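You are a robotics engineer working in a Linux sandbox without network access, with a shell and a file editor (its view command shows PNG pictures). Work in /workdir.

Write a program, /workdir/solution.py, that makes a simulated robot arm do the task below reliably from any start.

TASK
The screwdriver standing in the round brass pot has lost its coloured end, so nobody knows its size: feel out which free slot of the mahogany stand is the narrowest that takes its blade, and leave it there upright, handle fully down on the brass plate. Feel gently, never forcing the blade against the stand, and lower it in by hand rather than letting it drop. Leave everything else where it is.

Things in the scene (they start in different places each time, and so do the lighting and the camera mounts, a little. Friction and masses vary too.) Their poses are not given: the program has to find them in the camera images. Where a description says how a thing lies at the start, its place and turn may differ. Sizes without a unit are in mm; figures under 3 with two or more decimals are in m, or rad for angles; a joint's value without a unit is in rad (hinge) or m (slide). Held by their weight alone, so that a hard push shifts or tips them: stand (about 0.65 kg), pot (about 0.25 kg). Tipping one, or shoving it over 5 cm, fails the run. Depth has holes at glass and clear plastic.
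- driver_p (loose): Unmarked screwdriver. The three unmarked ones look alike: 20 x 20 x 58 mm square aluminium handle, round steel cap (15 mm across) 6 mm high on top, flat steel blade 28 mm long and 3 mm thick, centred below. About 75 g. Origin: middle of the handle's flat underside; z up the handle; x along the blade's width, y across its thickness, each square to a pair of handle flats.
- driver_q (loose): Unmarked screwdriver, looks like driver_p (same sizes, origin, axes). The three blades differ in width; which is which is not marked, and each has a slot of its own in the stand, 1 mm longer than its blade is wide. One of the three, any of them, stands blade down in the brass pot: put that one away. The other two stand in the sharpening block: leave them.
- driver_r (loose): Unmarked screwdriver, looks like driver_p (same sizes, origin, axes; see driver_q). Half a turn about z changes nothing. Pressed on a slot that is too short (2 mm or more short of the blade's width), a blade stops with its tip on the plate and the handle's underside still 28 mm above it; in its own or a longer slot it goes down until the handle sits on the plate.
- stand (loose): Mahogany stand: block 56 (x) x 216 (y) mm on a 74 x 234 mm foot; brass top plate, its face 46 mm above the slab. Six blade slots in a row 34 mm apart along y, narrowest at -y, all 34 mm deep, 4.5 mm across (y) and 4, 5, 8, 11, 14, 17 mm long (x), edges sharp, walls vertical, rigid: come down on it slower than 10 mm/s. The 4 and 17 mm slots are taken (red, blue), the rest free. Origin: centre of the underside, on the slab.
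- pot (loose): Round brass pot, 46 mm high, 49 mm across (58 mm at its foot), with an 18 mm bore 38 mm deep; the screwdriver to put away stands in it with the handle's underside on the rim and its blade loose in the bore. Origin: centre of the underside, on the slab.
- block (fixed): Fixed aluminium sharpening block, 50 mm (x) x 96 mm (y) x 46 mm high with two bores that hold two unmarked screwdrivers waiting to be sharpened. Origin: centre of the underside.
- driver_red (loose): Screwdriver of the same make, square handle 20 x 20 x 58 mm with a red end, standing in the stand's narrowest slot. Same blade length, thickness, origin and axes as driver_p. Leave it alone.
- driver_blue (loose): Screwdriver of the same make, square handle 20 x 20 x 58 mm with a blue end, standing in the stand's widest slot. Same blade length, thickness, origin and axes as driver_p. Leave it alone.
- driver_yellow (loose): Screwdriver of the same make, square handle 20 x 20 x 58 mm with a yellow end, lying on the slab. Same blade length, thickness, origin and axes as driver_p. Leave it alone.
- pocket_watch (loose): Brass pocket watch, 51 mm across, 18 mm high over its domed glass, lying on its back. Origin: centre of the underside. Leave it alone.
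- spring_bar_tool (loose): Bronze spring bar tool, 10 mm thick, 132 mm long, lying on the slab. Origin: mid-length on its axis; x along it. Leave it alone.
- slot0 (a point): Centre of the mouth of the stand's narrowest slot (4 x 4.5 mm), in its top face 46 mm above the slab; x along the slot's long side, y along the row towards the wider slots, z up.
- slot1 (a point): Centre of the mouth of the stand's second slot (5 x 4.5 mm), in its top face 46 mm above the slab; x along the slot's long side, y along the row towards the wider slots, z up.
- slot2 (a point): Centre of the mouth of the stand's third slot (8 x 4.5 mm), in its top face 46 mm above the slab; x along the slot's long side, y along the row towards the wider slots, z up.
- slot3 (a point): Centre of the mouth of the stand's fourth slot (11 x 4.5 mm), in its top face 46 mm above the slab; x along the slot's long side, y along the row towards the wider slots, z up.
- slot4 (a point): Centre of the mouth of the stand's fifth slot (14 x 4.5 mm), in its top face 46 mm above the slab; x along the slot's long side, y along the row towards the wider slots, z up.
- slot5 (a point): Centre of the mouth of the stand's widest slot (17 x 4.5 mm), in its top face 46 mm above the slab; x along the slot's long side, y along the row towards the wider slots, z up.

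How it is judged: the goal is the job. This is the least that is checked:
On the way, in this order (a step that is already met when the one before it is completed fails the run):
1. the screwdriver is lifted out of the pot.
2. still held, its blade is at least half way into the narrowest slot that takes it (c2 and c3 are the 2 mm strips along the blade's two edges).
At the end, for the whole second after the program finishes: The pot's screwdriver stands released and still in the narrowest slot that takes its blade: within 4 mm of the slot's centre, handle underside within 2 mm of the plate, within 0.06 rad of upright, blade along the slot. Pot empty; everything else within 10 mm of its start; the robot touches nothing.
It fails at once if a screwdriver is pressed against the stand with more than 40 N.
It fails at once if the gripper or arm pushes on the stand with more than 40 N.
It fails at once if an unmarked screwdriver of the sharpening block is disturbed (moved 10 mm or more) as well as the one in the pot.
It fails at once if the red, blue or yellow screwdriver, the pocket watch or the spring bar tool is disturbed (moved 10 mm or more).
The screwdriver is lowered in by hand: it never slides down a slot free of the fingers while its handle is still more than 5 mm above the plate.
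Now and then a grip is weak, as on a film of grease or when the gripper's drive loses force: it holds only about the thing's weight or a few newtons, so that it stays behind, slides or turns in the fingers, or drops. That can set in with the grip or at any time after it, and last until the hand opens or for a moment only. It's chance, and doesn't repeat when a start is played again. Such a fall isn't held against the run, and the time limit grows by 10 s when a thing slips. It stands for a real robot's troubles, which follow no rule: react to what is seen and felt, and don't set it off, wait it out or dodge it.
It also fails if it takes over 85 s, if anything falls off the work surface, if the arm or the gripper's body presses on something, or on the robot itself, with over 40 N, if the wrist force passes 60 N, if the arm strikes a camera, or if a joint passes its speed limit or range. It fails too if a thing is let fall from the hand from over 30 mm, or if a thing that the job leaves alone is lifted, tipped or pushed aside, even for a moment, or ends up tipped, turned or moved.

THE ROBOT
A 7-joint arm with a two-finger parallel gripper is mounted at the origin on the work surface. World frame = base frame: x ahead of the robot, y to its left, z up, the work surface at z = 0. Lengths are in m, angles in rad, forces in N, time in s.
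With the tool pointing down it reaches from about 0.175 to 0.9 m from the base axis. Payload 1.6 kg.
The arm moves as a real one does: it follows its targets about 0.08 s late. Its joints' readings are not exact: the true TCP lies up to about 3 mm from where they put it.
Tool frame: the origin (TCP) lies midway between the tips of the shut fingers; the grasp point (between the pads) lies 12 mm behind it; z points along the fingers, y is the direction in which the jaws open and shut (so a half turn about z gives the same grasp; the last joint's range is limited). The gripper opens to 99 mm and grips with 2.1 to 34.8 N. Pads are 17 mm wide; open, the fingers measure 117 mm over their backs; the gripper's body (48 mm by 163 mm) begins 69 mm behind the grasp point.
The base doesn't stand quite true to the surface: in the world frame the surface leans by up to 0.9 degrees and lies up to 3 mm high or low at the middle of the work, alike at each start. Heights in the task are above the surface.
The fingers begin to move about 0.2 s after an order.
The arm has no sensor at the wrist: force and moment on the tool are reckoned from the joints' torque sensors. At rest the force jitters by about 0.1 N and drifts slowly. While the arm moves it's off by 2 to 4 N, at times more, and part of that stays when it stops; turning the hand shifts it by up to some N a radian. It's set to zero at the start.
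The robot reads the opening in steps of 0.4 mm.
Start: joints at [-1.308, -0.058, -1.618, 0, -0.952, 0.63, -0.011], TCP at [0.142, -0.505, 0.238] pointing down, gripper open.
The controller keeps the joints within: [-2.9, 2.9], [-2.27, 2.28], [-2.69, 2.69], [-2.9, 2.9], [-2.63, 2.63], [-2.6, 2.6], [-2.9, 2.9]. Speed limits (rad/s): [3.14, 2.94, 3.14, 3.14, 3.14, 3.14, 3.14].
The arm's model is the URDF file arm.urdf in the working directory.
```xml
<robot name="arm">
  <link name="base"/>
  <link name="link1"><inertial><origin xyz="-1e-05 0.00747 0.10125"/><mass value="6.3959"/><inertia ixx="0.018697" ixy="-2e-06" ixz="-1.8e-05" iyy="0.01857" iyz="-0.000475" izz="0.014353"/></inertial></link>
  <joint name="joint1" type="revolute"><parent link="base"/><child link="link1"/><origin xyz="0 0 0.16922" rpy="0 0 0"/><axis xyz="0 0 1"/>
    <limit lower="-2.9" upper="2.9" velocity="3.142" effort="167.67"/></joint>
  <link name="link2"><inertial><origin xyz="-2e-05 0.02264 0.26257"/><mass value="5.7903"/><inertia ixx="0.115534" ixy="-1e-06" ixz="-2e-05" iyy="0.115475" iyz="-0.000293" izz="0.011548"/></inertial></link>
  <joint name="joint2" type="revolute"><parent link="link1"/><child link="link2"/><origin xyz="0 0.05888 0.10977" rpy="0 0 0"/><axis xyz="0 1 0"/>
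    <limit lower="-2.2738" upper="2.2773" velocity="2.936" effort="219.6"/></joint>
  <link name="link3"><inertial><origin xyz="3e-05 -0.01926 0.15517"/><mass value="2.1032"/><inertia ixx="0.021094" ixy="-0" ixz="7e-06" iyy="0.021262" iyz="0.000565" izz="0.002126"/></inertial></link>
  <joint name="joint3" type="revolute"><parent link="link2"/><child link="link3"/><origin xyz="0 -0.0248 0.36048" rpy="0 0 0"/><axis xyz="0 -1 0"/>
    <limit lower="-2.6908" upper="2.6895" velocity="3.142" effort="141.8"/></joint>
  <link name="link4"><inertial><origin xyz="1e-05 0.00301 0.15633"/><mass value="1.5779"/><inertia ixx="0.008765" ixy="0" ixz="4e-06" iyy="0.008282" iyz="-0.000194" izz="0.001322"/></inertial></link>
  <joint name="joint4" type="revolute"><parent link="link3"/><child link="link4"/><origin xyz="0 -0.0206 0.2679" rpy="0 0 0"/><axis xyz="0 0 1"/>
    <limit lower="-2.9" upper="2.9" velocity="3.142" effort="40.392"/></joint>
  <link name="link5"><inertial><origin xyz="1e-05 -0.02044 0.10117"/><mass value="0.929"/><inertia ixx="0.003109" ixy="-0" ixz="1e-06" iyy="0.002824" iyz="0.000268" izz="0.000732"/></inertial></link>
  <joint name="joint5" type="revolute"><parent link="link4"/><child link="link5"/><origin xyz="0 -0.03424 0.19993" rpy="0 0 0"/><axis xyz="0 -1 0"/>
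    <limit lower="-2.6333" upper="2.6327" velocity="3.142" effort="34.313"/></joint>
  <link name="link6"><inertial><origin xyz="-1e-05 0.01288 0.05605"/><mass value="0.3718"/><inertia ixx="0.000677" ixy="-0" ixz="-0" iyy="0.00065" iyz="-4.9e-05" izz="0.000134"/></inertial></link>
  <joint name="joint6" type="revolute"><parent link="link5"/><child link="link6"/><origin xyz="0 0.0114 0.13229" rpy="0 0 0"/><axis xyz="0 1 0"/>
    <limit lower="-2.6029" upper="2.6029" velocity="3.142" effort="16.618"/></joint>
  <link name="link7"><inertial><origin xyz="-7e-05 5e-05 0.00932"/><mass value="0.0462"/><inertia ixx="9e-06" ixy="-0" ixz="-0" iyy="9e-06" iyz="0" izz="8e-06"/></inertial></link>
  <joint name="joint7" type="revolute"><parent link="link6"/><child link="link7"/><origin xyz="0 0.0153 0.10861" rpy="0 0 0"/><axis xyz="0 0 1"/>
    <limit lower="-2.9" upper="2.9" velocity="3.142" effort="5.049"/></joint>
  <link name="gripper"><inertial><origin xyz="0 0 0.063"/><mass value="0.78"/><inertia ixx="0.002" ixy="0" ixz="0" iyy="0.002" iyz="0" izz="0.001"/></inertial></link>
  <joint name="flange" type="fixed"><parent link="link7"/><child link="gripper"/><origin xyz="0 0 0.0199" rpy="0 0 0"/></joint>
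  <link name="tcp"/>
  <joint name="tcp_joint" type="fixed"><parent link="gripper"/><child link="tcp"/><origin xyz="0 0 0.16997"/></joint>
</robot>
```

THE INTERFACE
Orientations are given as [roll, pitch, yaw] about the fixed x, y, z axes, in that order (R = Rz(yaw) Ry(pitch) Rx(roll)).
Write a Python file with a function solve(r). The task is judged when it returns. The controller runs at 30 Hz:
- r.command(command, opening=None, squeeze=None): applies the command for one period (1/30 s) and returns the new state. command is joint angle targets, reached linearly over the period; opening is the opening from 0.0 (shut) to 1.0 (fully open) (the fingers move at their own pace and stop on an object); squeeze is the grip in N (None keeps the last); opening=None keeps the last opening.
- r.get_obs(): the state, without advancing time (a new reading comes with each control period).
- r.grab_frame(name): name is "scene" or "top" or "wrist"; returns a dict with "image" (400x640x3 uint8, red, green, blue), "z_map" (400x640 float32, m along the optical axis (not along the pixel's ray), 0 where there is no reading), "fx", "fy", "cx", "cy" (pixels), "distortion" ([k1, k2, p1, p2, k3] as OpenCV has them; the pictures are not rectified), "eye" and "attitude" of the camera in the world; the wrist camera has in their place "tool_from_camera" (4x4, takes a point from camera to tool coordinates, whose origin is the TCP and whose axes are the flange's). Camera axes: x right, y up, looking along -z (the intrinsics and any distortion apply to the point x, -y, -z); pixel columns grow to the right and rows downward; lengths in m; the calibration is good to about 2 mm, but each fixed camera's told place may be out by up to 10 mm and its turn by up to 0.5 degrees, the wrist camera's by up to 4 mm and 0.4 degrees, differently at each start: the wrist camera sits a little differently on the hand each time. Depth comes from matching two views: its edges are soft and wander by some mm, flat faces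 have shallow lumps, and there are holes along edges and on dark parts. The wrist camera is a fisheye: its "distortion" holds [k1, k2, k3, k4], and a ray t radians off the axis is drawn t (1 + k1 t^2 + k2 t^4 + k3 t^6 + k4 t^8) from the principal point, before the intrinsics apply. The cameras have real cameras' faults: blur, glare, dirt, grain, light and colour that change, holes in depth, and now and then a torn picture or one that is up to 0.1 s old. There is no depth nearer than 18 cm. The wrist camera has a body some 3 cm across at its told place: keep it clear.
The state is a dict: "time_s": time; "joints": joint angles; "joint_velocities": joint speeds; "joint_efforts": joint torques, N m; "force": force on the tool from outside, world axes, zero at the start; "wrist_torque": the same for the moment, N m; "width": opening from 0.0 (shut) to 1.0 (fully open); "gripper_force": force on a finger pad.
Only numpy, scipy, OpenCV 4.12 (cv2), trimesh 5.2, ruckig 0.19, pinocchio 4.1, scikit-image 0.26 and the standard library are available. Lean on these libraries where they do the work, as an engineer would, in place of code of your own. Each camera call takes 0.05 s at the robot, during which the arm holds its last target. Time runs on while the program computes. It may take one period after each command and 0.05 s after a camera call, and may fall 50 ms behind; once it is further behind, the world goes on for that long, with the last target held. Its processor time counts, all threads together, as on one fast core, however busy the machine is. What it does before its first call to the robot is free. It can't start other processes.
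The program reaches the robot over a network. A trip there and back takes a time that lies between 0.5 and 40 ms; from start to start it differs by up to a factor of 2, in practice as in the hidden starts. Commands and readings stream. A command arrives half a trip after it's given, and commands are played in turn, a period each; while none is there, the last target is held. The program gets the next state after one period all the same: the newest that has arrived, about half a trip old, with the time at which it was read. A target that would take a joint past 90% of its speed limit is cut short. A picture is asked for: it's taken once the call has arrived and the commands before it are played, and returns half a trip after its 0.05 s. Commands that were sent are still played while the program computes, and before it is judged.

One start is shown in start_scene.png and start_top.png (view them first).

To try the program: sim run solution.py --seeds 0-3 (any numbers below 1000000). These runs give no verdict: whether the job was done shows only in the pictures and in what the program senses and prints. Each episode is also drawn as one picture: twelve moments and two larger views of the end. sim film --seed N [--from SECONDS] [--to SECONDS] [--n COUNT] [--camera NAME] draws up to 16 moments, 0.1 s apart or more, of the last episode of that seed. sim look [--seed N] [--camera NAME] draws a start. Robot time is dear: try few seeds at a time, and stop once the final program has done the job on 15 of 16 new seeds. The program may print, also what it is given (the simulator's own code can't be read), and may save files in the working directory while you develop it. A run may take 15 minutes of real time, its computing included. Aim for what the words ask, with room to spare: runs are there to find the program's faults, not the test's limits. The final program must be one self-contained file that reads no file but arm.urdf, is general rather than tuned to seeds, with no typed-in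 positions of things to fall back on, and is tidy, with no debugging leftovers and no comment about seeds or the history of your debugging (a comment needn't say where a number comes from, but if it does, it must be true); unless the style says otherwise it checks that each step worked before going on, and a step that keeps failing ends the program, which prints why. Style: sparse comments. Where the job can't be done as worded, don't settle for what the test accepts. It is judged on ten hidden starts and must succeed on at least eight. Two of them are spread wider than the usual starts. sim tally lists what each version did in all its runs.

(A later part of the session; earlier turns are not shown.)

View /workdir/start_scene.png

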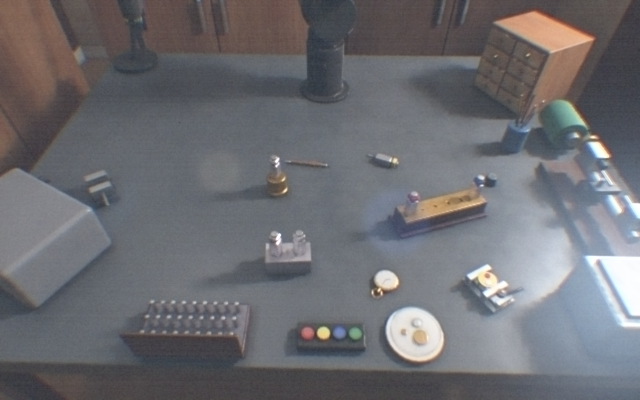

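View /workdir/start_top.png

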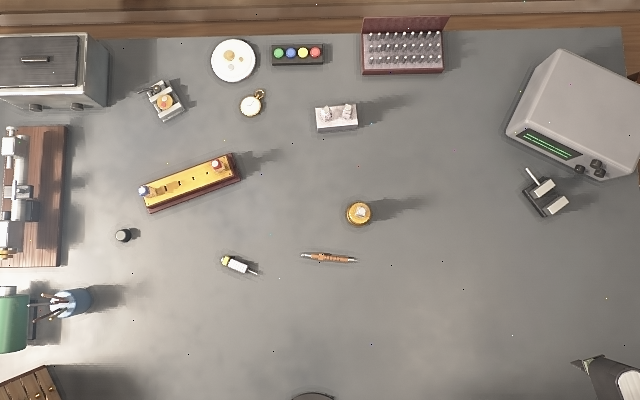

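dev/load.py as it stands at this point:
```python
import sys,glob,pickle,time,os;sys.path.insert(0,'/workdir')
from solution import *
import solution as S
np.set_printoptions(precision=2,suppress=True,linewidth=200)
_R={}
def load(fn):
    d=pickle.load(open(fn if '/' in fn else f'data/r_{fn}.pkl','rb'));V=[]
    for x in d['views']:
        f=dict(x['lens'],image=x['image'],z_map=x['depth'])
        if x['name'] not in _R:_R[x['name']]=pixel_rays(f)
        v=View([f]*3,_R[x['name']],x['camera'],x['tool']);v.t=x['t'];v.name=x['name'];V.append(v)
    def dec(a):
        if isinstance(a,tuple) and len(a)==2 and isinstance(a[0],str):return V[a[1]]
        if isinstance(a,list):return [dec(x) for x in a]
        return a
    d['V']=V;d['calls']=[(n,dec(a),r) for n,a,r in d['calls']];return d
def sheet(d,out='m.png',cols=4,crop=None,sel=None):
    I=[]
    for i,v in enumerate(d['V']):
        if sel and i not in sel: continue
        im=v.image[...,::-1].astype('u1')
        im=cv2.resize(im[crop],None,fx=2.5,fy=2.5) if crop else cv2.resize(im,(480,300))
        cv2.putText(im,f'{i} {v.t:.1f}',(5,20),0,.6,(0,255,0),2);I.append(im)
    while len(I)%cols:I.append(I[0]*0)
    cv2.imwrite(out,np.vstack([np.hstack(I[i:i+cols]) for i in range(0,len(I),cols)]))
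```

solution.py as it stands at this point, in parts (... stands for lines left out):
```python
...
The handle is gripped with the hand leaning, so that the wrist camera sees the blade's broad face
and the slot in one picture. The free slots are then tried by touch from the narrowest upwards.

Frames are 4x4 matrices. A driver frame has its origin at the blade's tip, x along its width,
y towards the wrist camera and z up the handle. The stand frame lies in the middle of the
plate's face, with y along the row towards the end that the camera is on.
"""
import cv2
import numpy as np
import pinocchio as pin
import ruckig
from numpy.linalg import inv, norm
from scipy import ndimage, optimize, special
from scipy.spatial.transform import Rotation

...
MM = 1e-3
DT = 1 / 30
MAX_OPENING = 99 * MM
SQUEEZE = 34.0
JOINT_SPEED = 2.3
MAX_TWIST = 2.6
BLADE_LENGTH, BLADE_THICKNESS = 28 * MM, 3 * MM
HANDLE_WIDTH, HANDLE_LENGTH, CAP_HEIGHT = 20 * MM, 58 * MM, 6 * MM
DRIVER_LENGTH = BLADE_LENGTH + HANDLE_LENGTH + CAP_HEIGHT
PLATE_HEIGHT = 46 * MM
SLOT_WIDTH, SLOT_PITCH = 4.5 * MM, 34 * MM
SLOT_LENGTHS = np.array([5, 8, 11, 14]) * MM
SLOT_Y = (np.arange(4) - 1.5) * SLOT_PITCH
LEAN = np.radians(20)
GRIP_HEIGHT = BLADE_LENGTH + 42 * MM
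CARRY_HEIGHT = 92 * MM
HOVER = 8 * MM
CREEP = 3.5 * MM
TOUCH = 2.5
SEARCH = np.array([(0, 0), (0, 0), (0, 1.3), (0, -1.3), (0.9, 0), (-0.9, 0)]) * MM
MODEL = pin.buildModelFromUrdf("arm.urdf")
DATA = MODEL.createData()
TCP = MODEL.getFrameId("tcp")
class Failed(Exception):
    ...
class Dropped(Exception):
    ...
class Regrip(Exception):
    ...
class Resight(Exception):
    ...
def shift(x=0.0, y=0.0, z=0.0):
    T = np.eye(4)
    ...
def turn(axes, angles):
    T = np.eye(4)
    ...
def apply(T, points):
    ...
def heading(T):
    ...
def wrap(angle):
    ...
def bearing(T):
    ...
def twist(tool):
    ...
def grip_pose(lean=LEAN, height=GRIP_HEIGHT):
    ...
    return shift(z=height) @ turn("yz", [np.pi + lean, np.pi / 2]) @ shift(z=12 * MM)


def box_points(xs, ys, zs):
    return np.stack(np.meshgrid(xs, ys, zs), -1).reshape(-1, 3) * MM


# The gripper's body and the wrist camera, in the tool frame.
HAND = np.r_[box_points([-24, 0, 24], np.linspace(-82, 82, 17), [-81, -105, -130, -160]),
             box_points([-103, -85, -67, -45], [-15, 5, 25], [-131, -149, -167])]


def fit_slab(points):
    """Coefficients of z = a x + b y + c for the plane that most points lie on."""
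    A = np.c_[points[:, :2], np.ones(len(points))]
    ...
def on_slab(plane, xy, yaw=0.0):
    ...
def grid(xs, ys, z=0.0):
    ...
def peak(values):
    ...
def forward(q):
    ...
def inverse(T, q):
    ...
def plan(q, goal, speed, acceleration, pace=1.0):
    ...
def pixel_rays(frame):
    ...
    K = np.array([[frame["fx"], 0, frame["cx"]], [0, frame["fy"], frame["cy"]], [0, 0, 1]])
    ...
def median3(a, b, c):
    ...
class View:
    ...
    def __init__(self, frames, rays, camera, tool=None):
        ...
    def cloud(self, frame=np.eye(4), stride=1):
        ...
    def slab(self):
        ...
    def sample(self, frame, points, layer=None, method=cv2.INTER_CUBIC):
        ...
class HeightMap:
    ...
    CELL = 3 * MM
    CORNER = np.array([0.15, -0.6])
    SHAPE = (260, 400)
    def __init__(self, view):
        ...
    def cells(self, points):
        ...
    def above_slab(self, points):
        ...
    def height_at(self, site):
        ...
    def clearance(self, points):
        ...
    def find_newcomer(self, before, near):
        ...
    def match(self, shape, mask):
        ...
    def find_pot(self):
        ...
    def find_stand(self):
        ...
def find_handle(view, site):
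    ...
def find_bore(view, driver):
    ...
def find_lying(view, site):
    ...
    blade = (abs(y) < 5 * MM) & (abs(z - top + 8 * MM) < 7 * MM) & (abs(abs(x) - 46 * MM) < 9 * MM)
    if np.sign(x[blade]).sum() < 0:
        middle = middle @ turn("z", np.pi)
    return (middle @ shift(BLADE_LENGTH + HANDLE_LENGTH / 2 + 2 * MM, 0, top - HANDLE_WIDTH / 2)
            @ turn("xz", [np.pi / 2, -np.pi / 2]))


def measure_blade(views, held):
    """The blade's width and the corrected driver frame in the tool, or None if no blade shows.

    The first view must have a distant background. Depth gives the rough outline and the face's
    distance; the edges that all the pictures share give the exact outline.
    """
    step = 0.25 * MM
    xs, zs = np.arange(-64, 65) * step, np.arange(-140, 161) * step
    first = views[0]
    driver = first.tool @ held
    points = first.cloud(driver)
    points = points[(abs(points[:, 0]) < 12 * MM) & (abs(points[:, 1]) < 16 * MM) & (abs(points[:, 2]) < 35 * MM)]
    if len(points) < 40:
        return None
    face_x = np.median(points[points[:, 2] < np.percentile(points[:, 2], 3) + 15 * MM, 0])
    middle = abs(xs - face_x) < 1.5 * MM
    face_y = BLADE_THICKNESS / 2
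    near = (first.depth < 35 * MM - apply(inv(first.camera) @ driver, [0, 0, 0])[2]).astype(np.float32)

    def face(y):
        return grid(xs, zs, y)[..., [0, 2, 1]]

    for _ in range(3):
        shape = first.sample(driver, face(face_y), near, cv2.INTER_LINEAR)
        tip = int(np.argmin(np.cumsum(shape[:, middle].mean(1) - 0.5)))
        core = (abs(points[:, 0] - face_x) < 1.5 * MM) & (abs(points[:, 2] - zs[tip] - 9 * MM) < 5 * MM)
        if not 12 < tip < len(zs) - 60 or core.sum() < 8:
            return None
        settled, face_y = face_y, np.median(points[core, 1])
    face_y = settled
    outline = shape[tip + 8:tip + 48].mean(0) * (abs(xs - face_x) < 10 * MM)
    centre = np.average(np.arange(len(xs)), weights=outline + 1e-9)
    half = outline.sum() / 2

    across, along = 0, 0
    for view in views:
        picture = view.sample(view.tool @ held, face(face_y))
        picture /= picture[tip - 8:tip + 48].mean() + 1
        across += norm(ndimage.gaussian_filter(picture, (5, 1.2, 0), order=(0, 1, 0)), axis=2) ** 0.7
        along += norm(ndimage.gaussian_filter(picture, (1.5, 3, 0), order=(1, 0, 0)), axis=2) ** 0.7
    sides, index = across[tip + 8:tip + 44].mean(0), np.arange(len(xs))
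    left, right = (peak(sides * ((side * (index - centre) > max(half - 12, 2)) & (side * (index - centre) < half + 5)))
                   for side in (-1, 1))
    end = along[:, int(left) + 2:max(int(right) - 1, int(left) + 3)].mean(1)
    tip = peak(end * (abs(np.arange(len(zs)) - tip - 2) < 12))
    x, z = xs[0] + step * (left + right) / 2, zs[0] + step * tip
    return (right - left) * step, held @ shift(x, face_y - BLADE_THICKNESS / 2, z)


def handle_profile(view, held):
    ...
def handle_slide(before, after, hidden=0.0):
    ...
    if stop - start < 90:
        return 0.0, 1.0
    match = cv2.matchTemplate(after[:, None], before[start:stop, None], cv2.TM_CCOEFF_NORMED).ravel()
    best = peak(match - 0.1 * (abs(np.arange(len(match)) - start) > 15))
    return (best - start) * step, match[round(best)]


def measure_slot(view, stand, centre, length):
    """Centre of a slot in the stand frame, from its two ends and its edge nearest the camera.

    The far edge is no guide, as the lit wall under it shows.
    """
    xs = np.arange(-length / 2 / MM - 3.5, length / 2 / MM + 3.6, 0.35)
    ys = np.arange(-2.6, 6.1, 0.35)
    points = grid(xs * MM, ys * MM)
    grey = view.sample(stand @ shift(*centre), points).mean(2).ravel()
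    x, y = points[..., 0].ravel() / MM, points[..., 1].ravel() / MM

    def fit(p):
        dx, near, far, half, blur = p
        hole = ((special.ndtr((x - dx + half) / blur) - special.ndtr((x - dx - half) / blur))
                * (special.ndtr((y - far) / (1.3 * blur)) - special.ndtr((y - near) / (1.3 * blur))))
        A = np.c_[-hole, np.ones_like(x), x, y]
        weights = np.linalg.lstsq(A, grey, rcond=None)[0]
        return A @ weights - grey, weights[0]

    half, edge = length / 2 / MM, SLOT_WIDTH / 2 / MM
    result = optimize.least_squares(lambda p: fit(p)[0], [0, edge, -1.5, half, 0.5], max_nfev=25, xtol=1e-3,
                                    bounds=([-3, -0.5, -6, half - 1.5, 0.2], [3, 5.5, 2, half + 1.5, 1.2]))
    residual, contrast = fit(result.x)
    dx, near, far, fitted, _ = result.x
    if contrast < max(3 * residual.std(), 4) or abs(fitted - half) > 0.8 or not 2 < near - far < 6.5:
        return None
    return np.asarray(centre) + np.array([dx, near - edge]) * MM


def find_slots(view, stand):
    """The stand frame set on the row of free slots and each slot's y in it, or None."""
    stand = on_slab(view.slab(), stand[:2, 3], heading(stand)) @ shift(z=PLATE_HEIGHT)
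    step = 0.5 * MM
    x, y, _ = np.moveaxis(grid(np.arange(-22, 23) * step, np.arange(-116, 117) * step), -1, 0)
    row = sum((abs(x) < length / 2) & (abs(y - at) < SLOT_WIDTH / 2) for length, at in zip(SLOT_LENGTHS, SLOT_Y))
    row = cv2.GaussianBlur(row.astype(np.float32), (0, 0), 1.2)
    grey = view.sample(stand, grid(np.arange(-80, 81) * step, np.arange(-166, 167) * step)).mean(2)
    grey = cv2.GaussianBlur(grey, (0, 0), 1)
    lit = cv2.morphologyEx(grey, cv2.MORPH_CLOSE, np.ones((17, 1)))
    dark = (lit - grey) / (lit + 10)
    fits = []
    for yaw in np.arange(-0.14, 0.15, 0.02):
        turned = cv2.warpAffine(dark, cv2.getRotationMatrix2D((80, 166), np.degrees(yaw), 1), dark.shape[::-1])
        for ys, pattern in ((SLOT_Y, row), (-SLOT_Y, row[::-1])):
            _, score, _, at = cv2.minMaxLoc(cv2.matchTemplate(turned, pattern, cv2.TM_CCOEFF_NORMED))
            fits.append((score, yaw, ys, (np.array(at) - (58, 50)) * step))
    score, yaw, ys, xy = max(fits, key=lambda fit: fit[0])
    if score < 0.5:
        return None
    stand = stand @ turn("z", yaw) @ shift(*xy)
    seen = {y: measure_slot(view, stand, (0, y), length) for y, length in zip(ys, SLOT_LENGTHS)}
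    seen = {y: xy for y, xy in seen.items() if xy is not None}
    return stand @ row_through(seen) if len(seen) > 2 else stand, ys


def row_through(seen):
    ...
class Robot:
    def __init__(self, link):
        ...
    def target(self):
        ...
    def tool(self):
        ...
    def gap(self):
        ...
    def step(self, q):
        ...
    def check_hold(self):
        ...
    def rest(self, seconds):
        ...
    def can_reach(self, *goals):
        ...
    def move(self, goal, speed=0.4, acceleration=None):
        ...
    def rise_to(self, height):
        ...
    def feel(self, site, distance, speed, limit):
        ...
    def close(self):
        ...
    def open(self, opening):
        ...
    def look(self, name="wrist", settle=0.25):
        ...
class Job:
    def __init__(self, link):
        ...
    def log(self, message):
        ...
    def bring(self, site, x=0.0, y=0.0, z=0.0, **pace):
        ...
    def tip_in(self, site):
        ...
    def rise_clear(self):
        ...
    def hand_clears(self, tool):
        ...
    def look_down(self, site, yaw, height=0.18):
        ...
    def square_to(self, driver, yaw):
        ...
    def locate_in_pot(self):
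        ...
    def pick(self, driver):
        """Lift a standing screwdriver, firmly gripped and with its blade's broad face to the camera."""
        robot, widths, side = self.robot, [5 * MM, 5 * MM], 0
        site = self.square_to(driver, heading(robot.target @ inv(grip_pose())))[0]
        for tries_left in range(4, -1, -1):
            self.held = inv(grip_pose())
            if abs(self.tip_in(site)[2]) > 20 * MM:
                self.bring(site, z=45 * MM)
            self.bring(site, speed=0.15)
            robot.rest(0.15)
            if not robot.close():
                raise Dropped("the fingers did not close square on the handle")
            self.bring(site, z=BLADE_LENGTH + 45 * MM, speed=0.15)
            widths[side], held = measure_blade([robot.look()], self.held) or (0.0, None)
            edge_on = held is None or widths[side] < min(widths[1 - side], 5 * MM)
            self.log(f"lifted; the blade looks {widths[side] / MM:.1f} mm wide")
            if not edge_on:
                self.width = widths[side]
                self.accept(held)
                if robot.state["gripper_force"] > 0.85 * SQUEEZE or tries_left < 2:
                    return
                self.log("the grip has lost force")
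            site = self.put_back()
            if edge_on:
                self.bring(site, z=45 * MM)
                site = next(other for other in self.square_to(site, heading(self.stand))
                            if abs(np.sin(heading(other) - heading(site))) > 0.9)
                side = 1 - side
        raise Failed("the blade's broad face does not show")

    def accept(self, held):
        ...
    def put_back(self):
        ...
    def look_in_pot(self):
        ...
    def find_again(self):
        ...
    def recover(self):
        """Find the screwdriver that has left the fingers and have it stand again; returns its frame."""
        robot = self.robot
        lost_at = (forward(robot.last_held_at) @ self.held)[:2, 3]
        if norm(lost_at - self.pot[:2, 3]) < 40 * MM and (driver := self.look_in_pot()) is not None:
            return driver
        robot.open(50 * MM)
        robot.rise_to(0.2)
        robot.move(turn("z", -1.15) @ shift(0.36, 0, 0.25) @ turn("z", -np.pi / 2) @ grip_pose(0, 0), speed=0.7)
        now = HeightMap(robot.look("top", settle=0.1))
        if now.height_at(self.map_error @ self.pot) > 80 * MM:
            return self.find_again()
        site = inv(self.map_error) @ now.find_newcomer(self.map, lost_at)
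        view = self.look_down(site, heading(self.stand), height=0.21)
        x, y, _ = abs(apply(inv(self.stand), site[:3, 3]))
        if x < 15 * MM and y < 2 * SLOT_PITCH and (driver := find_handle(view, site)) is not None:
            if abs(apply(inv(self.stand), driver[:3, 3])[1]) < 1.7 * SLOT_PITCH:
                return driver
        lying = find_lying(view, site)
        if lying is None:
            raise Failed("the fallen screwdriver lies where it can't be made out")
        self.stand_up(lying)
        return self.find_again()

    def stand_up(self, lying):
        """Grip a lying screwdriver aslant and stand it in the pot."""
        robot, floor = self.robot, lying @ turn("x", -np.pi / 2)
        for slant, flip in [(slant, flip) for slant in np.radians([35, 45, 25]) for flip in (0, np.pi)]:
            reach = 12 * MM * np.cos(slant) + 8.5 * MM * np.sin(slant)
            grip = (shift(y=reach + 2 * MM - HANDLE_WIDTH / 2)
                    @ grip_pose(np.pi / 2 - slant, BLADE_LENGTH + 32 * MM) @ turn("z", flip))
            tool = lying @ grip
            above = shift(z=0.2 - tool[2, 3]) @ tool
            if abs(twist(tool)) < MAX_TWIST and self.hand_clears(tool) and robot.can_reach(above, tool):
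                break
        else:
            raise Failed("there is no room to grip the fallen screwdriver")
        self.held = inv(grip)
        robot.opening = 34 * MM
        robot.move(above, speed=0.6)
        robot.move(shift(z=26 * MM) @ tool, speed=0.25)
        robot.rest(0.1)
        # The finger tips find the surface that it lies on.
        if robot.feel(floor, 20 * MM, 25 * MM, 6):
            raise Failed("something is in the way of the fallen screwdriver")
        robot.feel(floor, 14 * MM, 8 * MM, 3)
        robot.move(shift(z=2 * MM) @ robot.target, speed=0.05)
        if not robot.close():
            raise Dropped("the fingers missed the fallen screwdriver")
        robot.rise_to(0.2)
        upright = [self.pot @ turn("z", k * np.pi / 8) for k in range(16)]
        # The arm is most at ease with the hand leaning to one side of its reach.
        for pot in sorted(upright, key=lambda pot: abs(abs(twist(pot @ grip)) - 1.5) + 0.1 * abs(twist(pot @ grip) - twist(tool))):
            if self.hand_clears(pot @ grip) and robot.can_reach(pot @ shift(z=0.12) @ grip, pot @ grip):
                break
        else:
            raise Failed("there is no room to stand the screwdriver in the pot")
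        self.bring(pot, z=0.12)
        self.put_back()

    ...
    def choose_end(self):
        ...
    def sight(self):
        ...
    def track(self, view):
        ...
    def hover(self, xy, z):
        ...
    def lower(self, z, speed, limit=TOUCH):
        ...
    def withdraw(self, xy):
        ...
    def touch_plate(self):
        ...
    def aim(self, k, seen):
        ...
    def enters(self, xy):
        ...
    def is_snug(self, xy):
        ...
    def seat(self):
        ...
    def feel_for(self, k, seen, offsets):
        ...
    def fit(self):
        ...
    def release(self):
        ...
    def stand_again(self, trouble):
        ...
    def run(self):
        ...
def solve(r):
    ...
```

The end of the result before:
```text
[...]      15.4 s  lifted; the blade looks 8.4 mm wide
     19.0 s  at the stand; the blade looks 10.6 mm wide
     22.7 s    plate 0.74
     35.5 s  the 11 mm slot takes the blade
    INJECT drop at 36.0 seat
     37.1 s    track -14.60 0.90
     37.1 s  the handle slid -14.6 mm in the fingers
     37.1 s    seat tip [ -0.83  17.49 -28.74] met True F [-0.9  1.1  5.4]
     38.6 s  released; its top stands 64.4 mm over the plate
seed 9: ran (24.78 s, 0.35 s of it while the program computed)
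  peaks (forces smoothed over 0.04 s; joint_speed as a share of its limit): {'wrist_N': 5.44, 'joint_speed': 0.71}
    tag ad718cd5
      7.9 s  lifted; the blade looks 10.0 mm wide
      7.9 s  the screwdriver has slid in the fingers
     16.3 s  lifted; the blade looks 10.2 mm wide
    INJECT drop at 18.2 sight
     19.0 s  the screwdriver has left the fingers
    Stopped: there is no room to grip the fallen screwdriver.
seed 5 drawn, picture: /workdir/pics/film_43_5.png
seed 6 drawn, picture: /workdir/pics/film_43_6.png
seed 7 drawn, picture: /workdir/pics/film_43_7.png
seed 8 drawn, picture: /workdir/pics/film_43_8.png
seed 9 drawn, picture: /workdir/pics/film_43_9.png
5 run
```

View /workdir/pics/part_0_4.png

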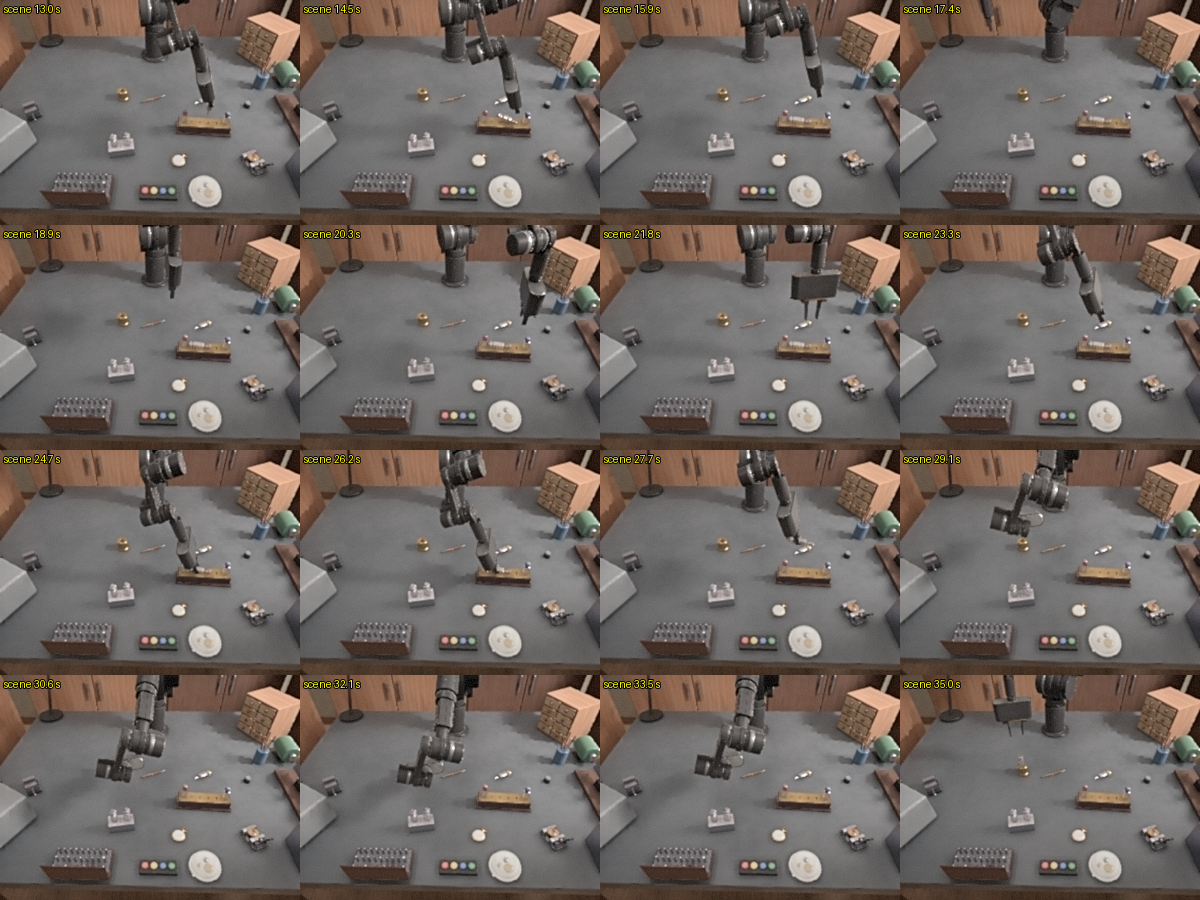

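```bash
cd /workdir; cat > dev/b2.py <<'E'
import sys;sys.path.insert(0,'dev')
from load import *
I=[]
for tag in sys.argv[1:]:
    d=load(tag)
    for n,a,r in d['calls']:
        if n=='measure_blade' and r is not None:
            r=measure_blade(*a)
            for v in a[0]:
                s=1e-4;G=grid(np.arange(-120,121)*s,np.arange(-80,201)*s,.0015)[...,[0,2,1]]
                im=v.sample(v.tool@r[1],G);im=((im-im.mean((0,1)))*(45/im.std())+128).clip(0,255).astype('u1')[...,::-1].copy()
                h=int(r[0]/2/s)
                for x in(120-h,120+h): cv2.line(im,(x,120),(x,200),(0,255,0),1)
                cv2.line(im,(100,80),(140,80),(0,255,0),1);cv2.putText(im,f'{tag[:4]} {v.t:.0f} {r[0]*1e3:.1f}',(2,15),0,.5,(0,255,0),1)
                z=v.sample(v.tool@r[1],G,(v.depth<.245).astype('f4'),1)>.5;im[cv2.Canny(z.astype('u1')*255,50,100)>0]=(0,0,255)
                I.append(im)
while len(I)%7:I.append(I[0]*0)
cv2.imwrite('m.png',np.vstack([np.hstack(I[i:i+7]) for i in range(0,len(I),7)]))
E
python dev/b2.py e94b5b3b a2f709e8 ad718cd5 ea76b933; python - <<'E'
import sys;sys.path.insert(0,'dev')
from load import *
d=load('ad718cd5');sheet(d,'m0.png',cols=2,sel=range(len(d['V'])-2,len(d['V'])))
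print(d['calls'][-1][0],d['calls'][-1][2])
E
```

View /workdir/m.png

View /workdir/m0.png

```text
find_lying [[-0.99 -0.01  0.1   0.43]
 [ 0.1   0.01  0.99  0.02]
 [-0.01  1.   -0.01  0.01]
 [ 0.    0.    0.    1.  ]]
```

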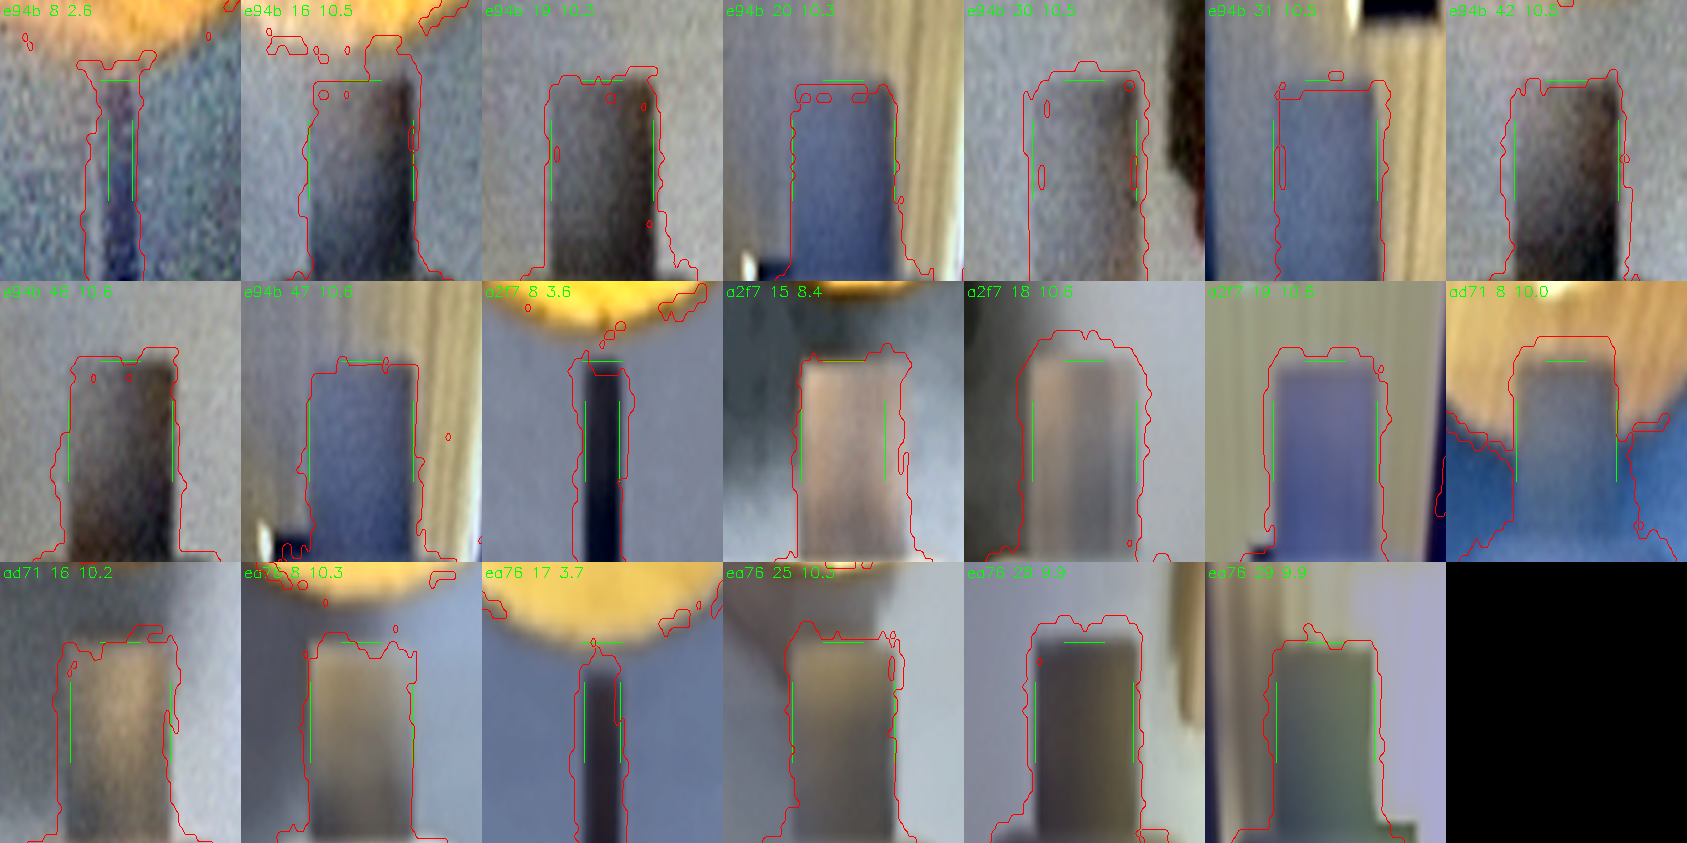

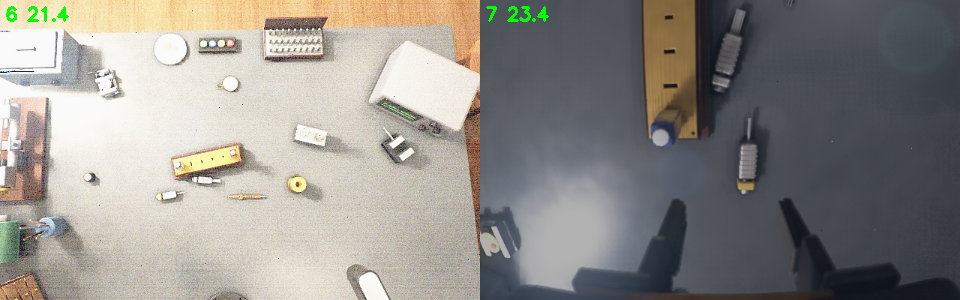

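```bash
cd /workdir; python - <<'E'
s=open('solution.py').read()
def rep(a,b):
    global s
    assert s.count(a)==1,(s.count(a),a)
    s=s.replace(a,b)
def between(a,b,new):
    global s
    i=s.index(a);j=s.index(b,i);s=s[:i]+new+s[j:]
between("    left, right = (peak(sides","    end = along",'''    left, right = (peak(sides * (side * (index - centre) > 2) * np.exp(-((side * (index - centre) - half + 3) / 9) ** 2))
                   for side in (-1, 1))
''')
rep('''# The gripper's body and the wrist camera, in the tool frame.''','''# The gripper's body, the wrist camera and the wrist, in the tool frame.''')
rep('''[-131, -149, -167])]''','''[-131, -149, -167]),
             box_points([-55, 0, 55], [-55, 0, 55], [-200, -240, -280, -320])]''')
between("    def stand_up(self","        self.held = inv(grip)\n",'''    def slanted_grip(self, lying, view):
        """A grip on a lying screwdriver, as the tool in its frame, for which there is room."""
        x, y, z = view.cloud(lying).T
        beside = (abs(abs(x) - 20 * MM) < 5 * MM) & (y > 3 * MM)
        for slant, height, flip in product(np.radians([35, 45, 25, 15]), np.array([60, 47, 72]) * MM, (0, np.pi)):
            reach = 12 * MM * np.cos(slant) + 8.5 * MM * np.sin(slant)
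            grip = shift(y=reach + 2 * MM - HANDLE_WIDTH / 2) @ grip_pose(np.pi / 2 - slant, height) @ turn("z", flip)
            under_fingers = beside & (z > height - 16 * MM) & (z < height + 12 * MM + np.tan(slant) * y)
            tool = lying @ grip
            if (under_fingers.sum() < 25 and abs(twist(tool)) < MAX_TWIST and self.hand_clears(tool)
                    and self.robot.can_reach(shift(z=0.2 - tool[2, 3]) @ tool, tool)):
                return grip
        raise Failed("there is no room to grip the fallen screwdriver")

    def stand_up(self, lying, grip):
        """Pick up a lying screwdriver and stand it in the pot."""
        robot, floor, tool = self.robot, lying @ turn("x", -np.pi / 2), lying @ grip
''')
rep("robot.opening = 34 * MM","robot.opening = 30 * MM")
rep("robot.move(above, speed=0.6)","robot.move(shift(z=0.2 - tool[2, 3]) @ tool, speed=0.6)")
rep("self.stand_up(lying)","self.stand_up(lying, self.slanted_grip(lying, view))")
rep("import cv2\n","from itertools import product\n\nimport cv2\n")
open('solution.py','w').write(s)
E
cat > dev/t9.py <<'E'
import sys;sys.path.insert(0,'dev')
from load import *
for fn in sorted(glob.glob('data/r_*'),key=os.path.getmtime):
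    d=load(fn);o=[]
    for n,a,r in d['calls']:
        if n=='measure_blade' and r is not None:
            b=measure_blade(*a);o.append(f"{len(a[0])}:{r[0]*1e3:.1f}>{b[0]*1e3:.1f} dx{(inv(r[1])@b[1])[0,3]*1e3:.2f}")
    print(fn,*o,sep='  ')
d=load('e94b5b3b')
c=[c for c in d['calls'] if c[0]=='measure_slot'][-4:]
for n,a,r in c: print(a[0].t,np.array(a[2])*1e3,None if r is None else r*1e3)
st=c[-1][1][1];held=[c for c in d['calls'] if c[0]=='measure_blade'][-1][2][1]
for q,k,o in d['log'][::4]:
    if 61.5<o['time_s']<69: print(round(o['time_s'],1),(inv(st)@forward(o['joints'])@held)[:3,3]*1e3,o['force'])
E
python dev/t9.py
```

```text
data/r_901fc0c6.pkl  1:10.3>10.3 dx0.03  2:10.2>10.2 dx0.02
data/r_afb042dd.pkl  1:10.3>10.2 dx-0.01  2:10.6>10.5 dx-0.06
data/r_622dc7f9.pkl  1:3.7>3.6 dx0.04  1:10.5>10.2 dx-0.03  2:10.2>10.1 dx-0.00
data/r_a9f91bb7.pkl  1:10.3>10.4 dx-0.02  2:10.2>10.3 dx-0.06
data/r_84b2a3c9.pkl  1:4.1>4.0 dx0.01  1:10.4>10.3 dx0.01  2:10.4>10.4 dx0.03
data/r_a7202a39.pkl  1:3.7>3.6 dx-0.09  1:10.3>10.2 dx0.01  2:10.4>10.2 dx0.03
data/r_bd7f148b.pkl  1:3.5>3.5 dx-0.01  1:10.4>10.3 dx-0.00  2:10.4>10.3 dx-0.04
data/r_8b2c8555.pkl  1:3.7>3.6 dx-0.00  1:10.5>10.3 dx-0.06  2:10.2>10.2 dx-0.04
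data/r_f4757548.pkl  1:10.5>10.4 dx0.02  1:10.6>10.5 dx-0.02  2:10.1>10.1 dx-0.02
data/r_4c188c85.pkl  1:3.2>3.2 dx-0.06  1:10.4>10.3 dx0.03  2:10.0>10.1 dx-0.01
data/r_fa87821a.pkl  1:10.1>10.2 dx-0.11  1:10.5>10.4 dx-0.08  2:10.1>10.1 dx-0.04
data/r_6eaa68eb.pkl  1:10.4>10.4 dx-0.01  2:9.9>10.0 dx0.05  1:10.4>10.4 dx0.03  2:9.9>10.1 dx0.04
data/r_a2f709e8.pkl  1:3.6>3.6 dx0.01  1:8.4>8.7 dx0.16  2:10.6>10.6 dx-0.02
data/r_ea76b933.pkl  1:10.3>10.1 dx-0.05  1:3.7>3.6 dx-0.06  1:10.3>10.2 dx-0.01  2:9.9>9.9 dx-0.00
data/r_bbcb50ea.pkl  1:10.4>10.2 dx0.01  1:3.2>3.2 dx0.03  1:10.3>10.1 dx0.05  2:10.4>10.2 dx0.06
data/r_ad718cd5.pkl  1:10.0>10.1 dx-0.02  1:10.2>10.2 dx-0.11
data/r_e94b5b3b.pkl  1:2.6>2.6 dx-0.05  1:10.5>10.3 dx0.01  2:10.3>10.3 dx0.01  2:10.5>10.5 dx0.03  1:10.5>10.6 dx-0.02  2:10.6>10.4 dx0.00
45.5667 [  0. -51.] [  0.35 -50.48]
57.7833 [ 0. 17.] [ 2.27 16.54]
61.5083 [  2.27 -17.46] [  1.76 -17.58]
65.1 [  1.76 -17.52] [  1.42 -17.68]
61.6 [  2.43 -17.42   7.79] [ 0.05  0.35 -0.65]
61.8 [  1.71 -17.48   7.69] [-0.68  0.86 -0.2 ]
61.9 [  1.3  -17.53   5.5 ] [-0.46  0.01 -0.19]
62.0 [  1.87 -17.51   2.65] [-1.29  0.91 -0.59]
62.2 [  1.84 -17.5    2.16] [-0.42  0.63 -0.73]
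62.3 [  1.59 -17.53   2.13] [-0.28  0.92 -0.83]
62.4 [  1.6  -17.54   1.73] [-0.62  0.98 -0.96]
62.6 [  1.71 -17.51   1.1 ] [-0.44  1.21 -0.95]
62.7 [  1.72 -17.51   0.59] [-0.02  1.22 -0.77]
62.8 [  1.76 -17.53   0.09] [ 0.06  0.76 -0.92]
63.0 [  1.69 -17.6   -0.22] [0.34 0.71 0.26]
63.1 [  1.6  -17.62  -0.5 ] [-0.07  0.37  1.39]
63.2 [  1.11 -17.61  -0.94] [ 1.26  0.45 -0.33]
63.5 [  1.18 -17.61  -0.98] [ 1.65  0.21 -0.1 ]
63.7 [  1.75 -17.67  -0.17] [ 0.5  -0.02 -0.29]
63.8 [  2.51 -17.67   3.12] [-0.57  0.23 -1.4 ]
64.0 [  1.83 -17.63   4.43] [-0.63  0.76 -1.28]
64.1 [  2.65 -17.48   6.9 ] [-1.29  0.07 -1.84]
64.2 [  1.32 -17.53  12.96] [-0.74 -0.23  0.83]
64.3 [  1.   -17.55  14.14] [-0.8  -0.5   0.81]
64.5 [  1.71 -17.44  12.31] [-1.04 -0.34  0.41]
64.6 [  2.25 -17.21   8.45] [-1.88  0.87  1.15]
64.8 [  2.34 -17.13   7.34] [-2.96  0.55  1.22]
64.9 [  2.17 -17.28   7.4 ] [-3.04  0.74  0.8 ]
65.2 [  1.92 -17.45   7.82] [-2.83  0.71  1.11]
65.3 [  1.45 -17.49   7.82] [-2.93  0.83  0.88]
65.5 [  0.81 -17.56   6.28] [-2.57 -0.03  0.78]
65.6 [  1.43 -17.53   3.14] [-2.33 -0.4   1.77]
65.7 [  1.61 -17.55   2.13] [-2.04 -0.62  1.86]
65.9 [  1.3  -17.65   2.17] [-2.41 -0.82  1.74]
66.0 [  1.29 -17.68   1.85] [-2.94 -0.85  1.65]
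66.1 [  1.37 -17.67   1.26] [-3.36 -0.85  1.48]
66.3 [  1.41 -17.68   0.69] [-3.37 -0.94  0.97]
66.4 [  1.42 -17.7    0.22] [-3.07 -1.06  0.93]
66.5 [  1.39 -17.72  -0.2 ] [-3.43 -1.    1.8 ]
66.7 [  1.28 -17.74  -0.53] [-2.36 -1.11  0.98]
66.8 [  1.02 -17.71  -1.12] [-2.28 -0.72  1.01]
66.9 [  1.03 -17.66  -1.61] [-1.43 -0.59  1.21]
67.1 [  1.07 -17.63  -1.97] [-0.93 -0.44  0.93]
67.2 [  1.07 -17.67  -1.97] [-0.79 -0.52  0.99]
67.5 [  1.09 -17.66  -2.01] [-0.71 -0.45  1.  ]
67.7 [  1.15 -17.73  -2.31] [ 0.05 -0.26  0.77]
67.8 [  1.17 -17.71  -2.86] [ 0.25 -0.05  1.28]
67.9 [  1.18 -17.7   -3.41] [0.58 0.64 1.55]
68.0 [  1.18 -17.7   -3.87] [0.53 0.97 1.65]
68.2 [  1.18 -17.72  -4.32] [0.78 0.92 1.98]
68.3 [  1.17 -17.72  -4.79] [1.18 0.99 2.07]
68.5 [  1.31 -17.68  -5.06] [0.77 1.11 1.87]
68.8 [  1.3  -17.69  -5.06] [0.69 1.17 1.93]
68.9 [  1.54 -17.73  -5.43] [0.53 1.27 1.92]
```

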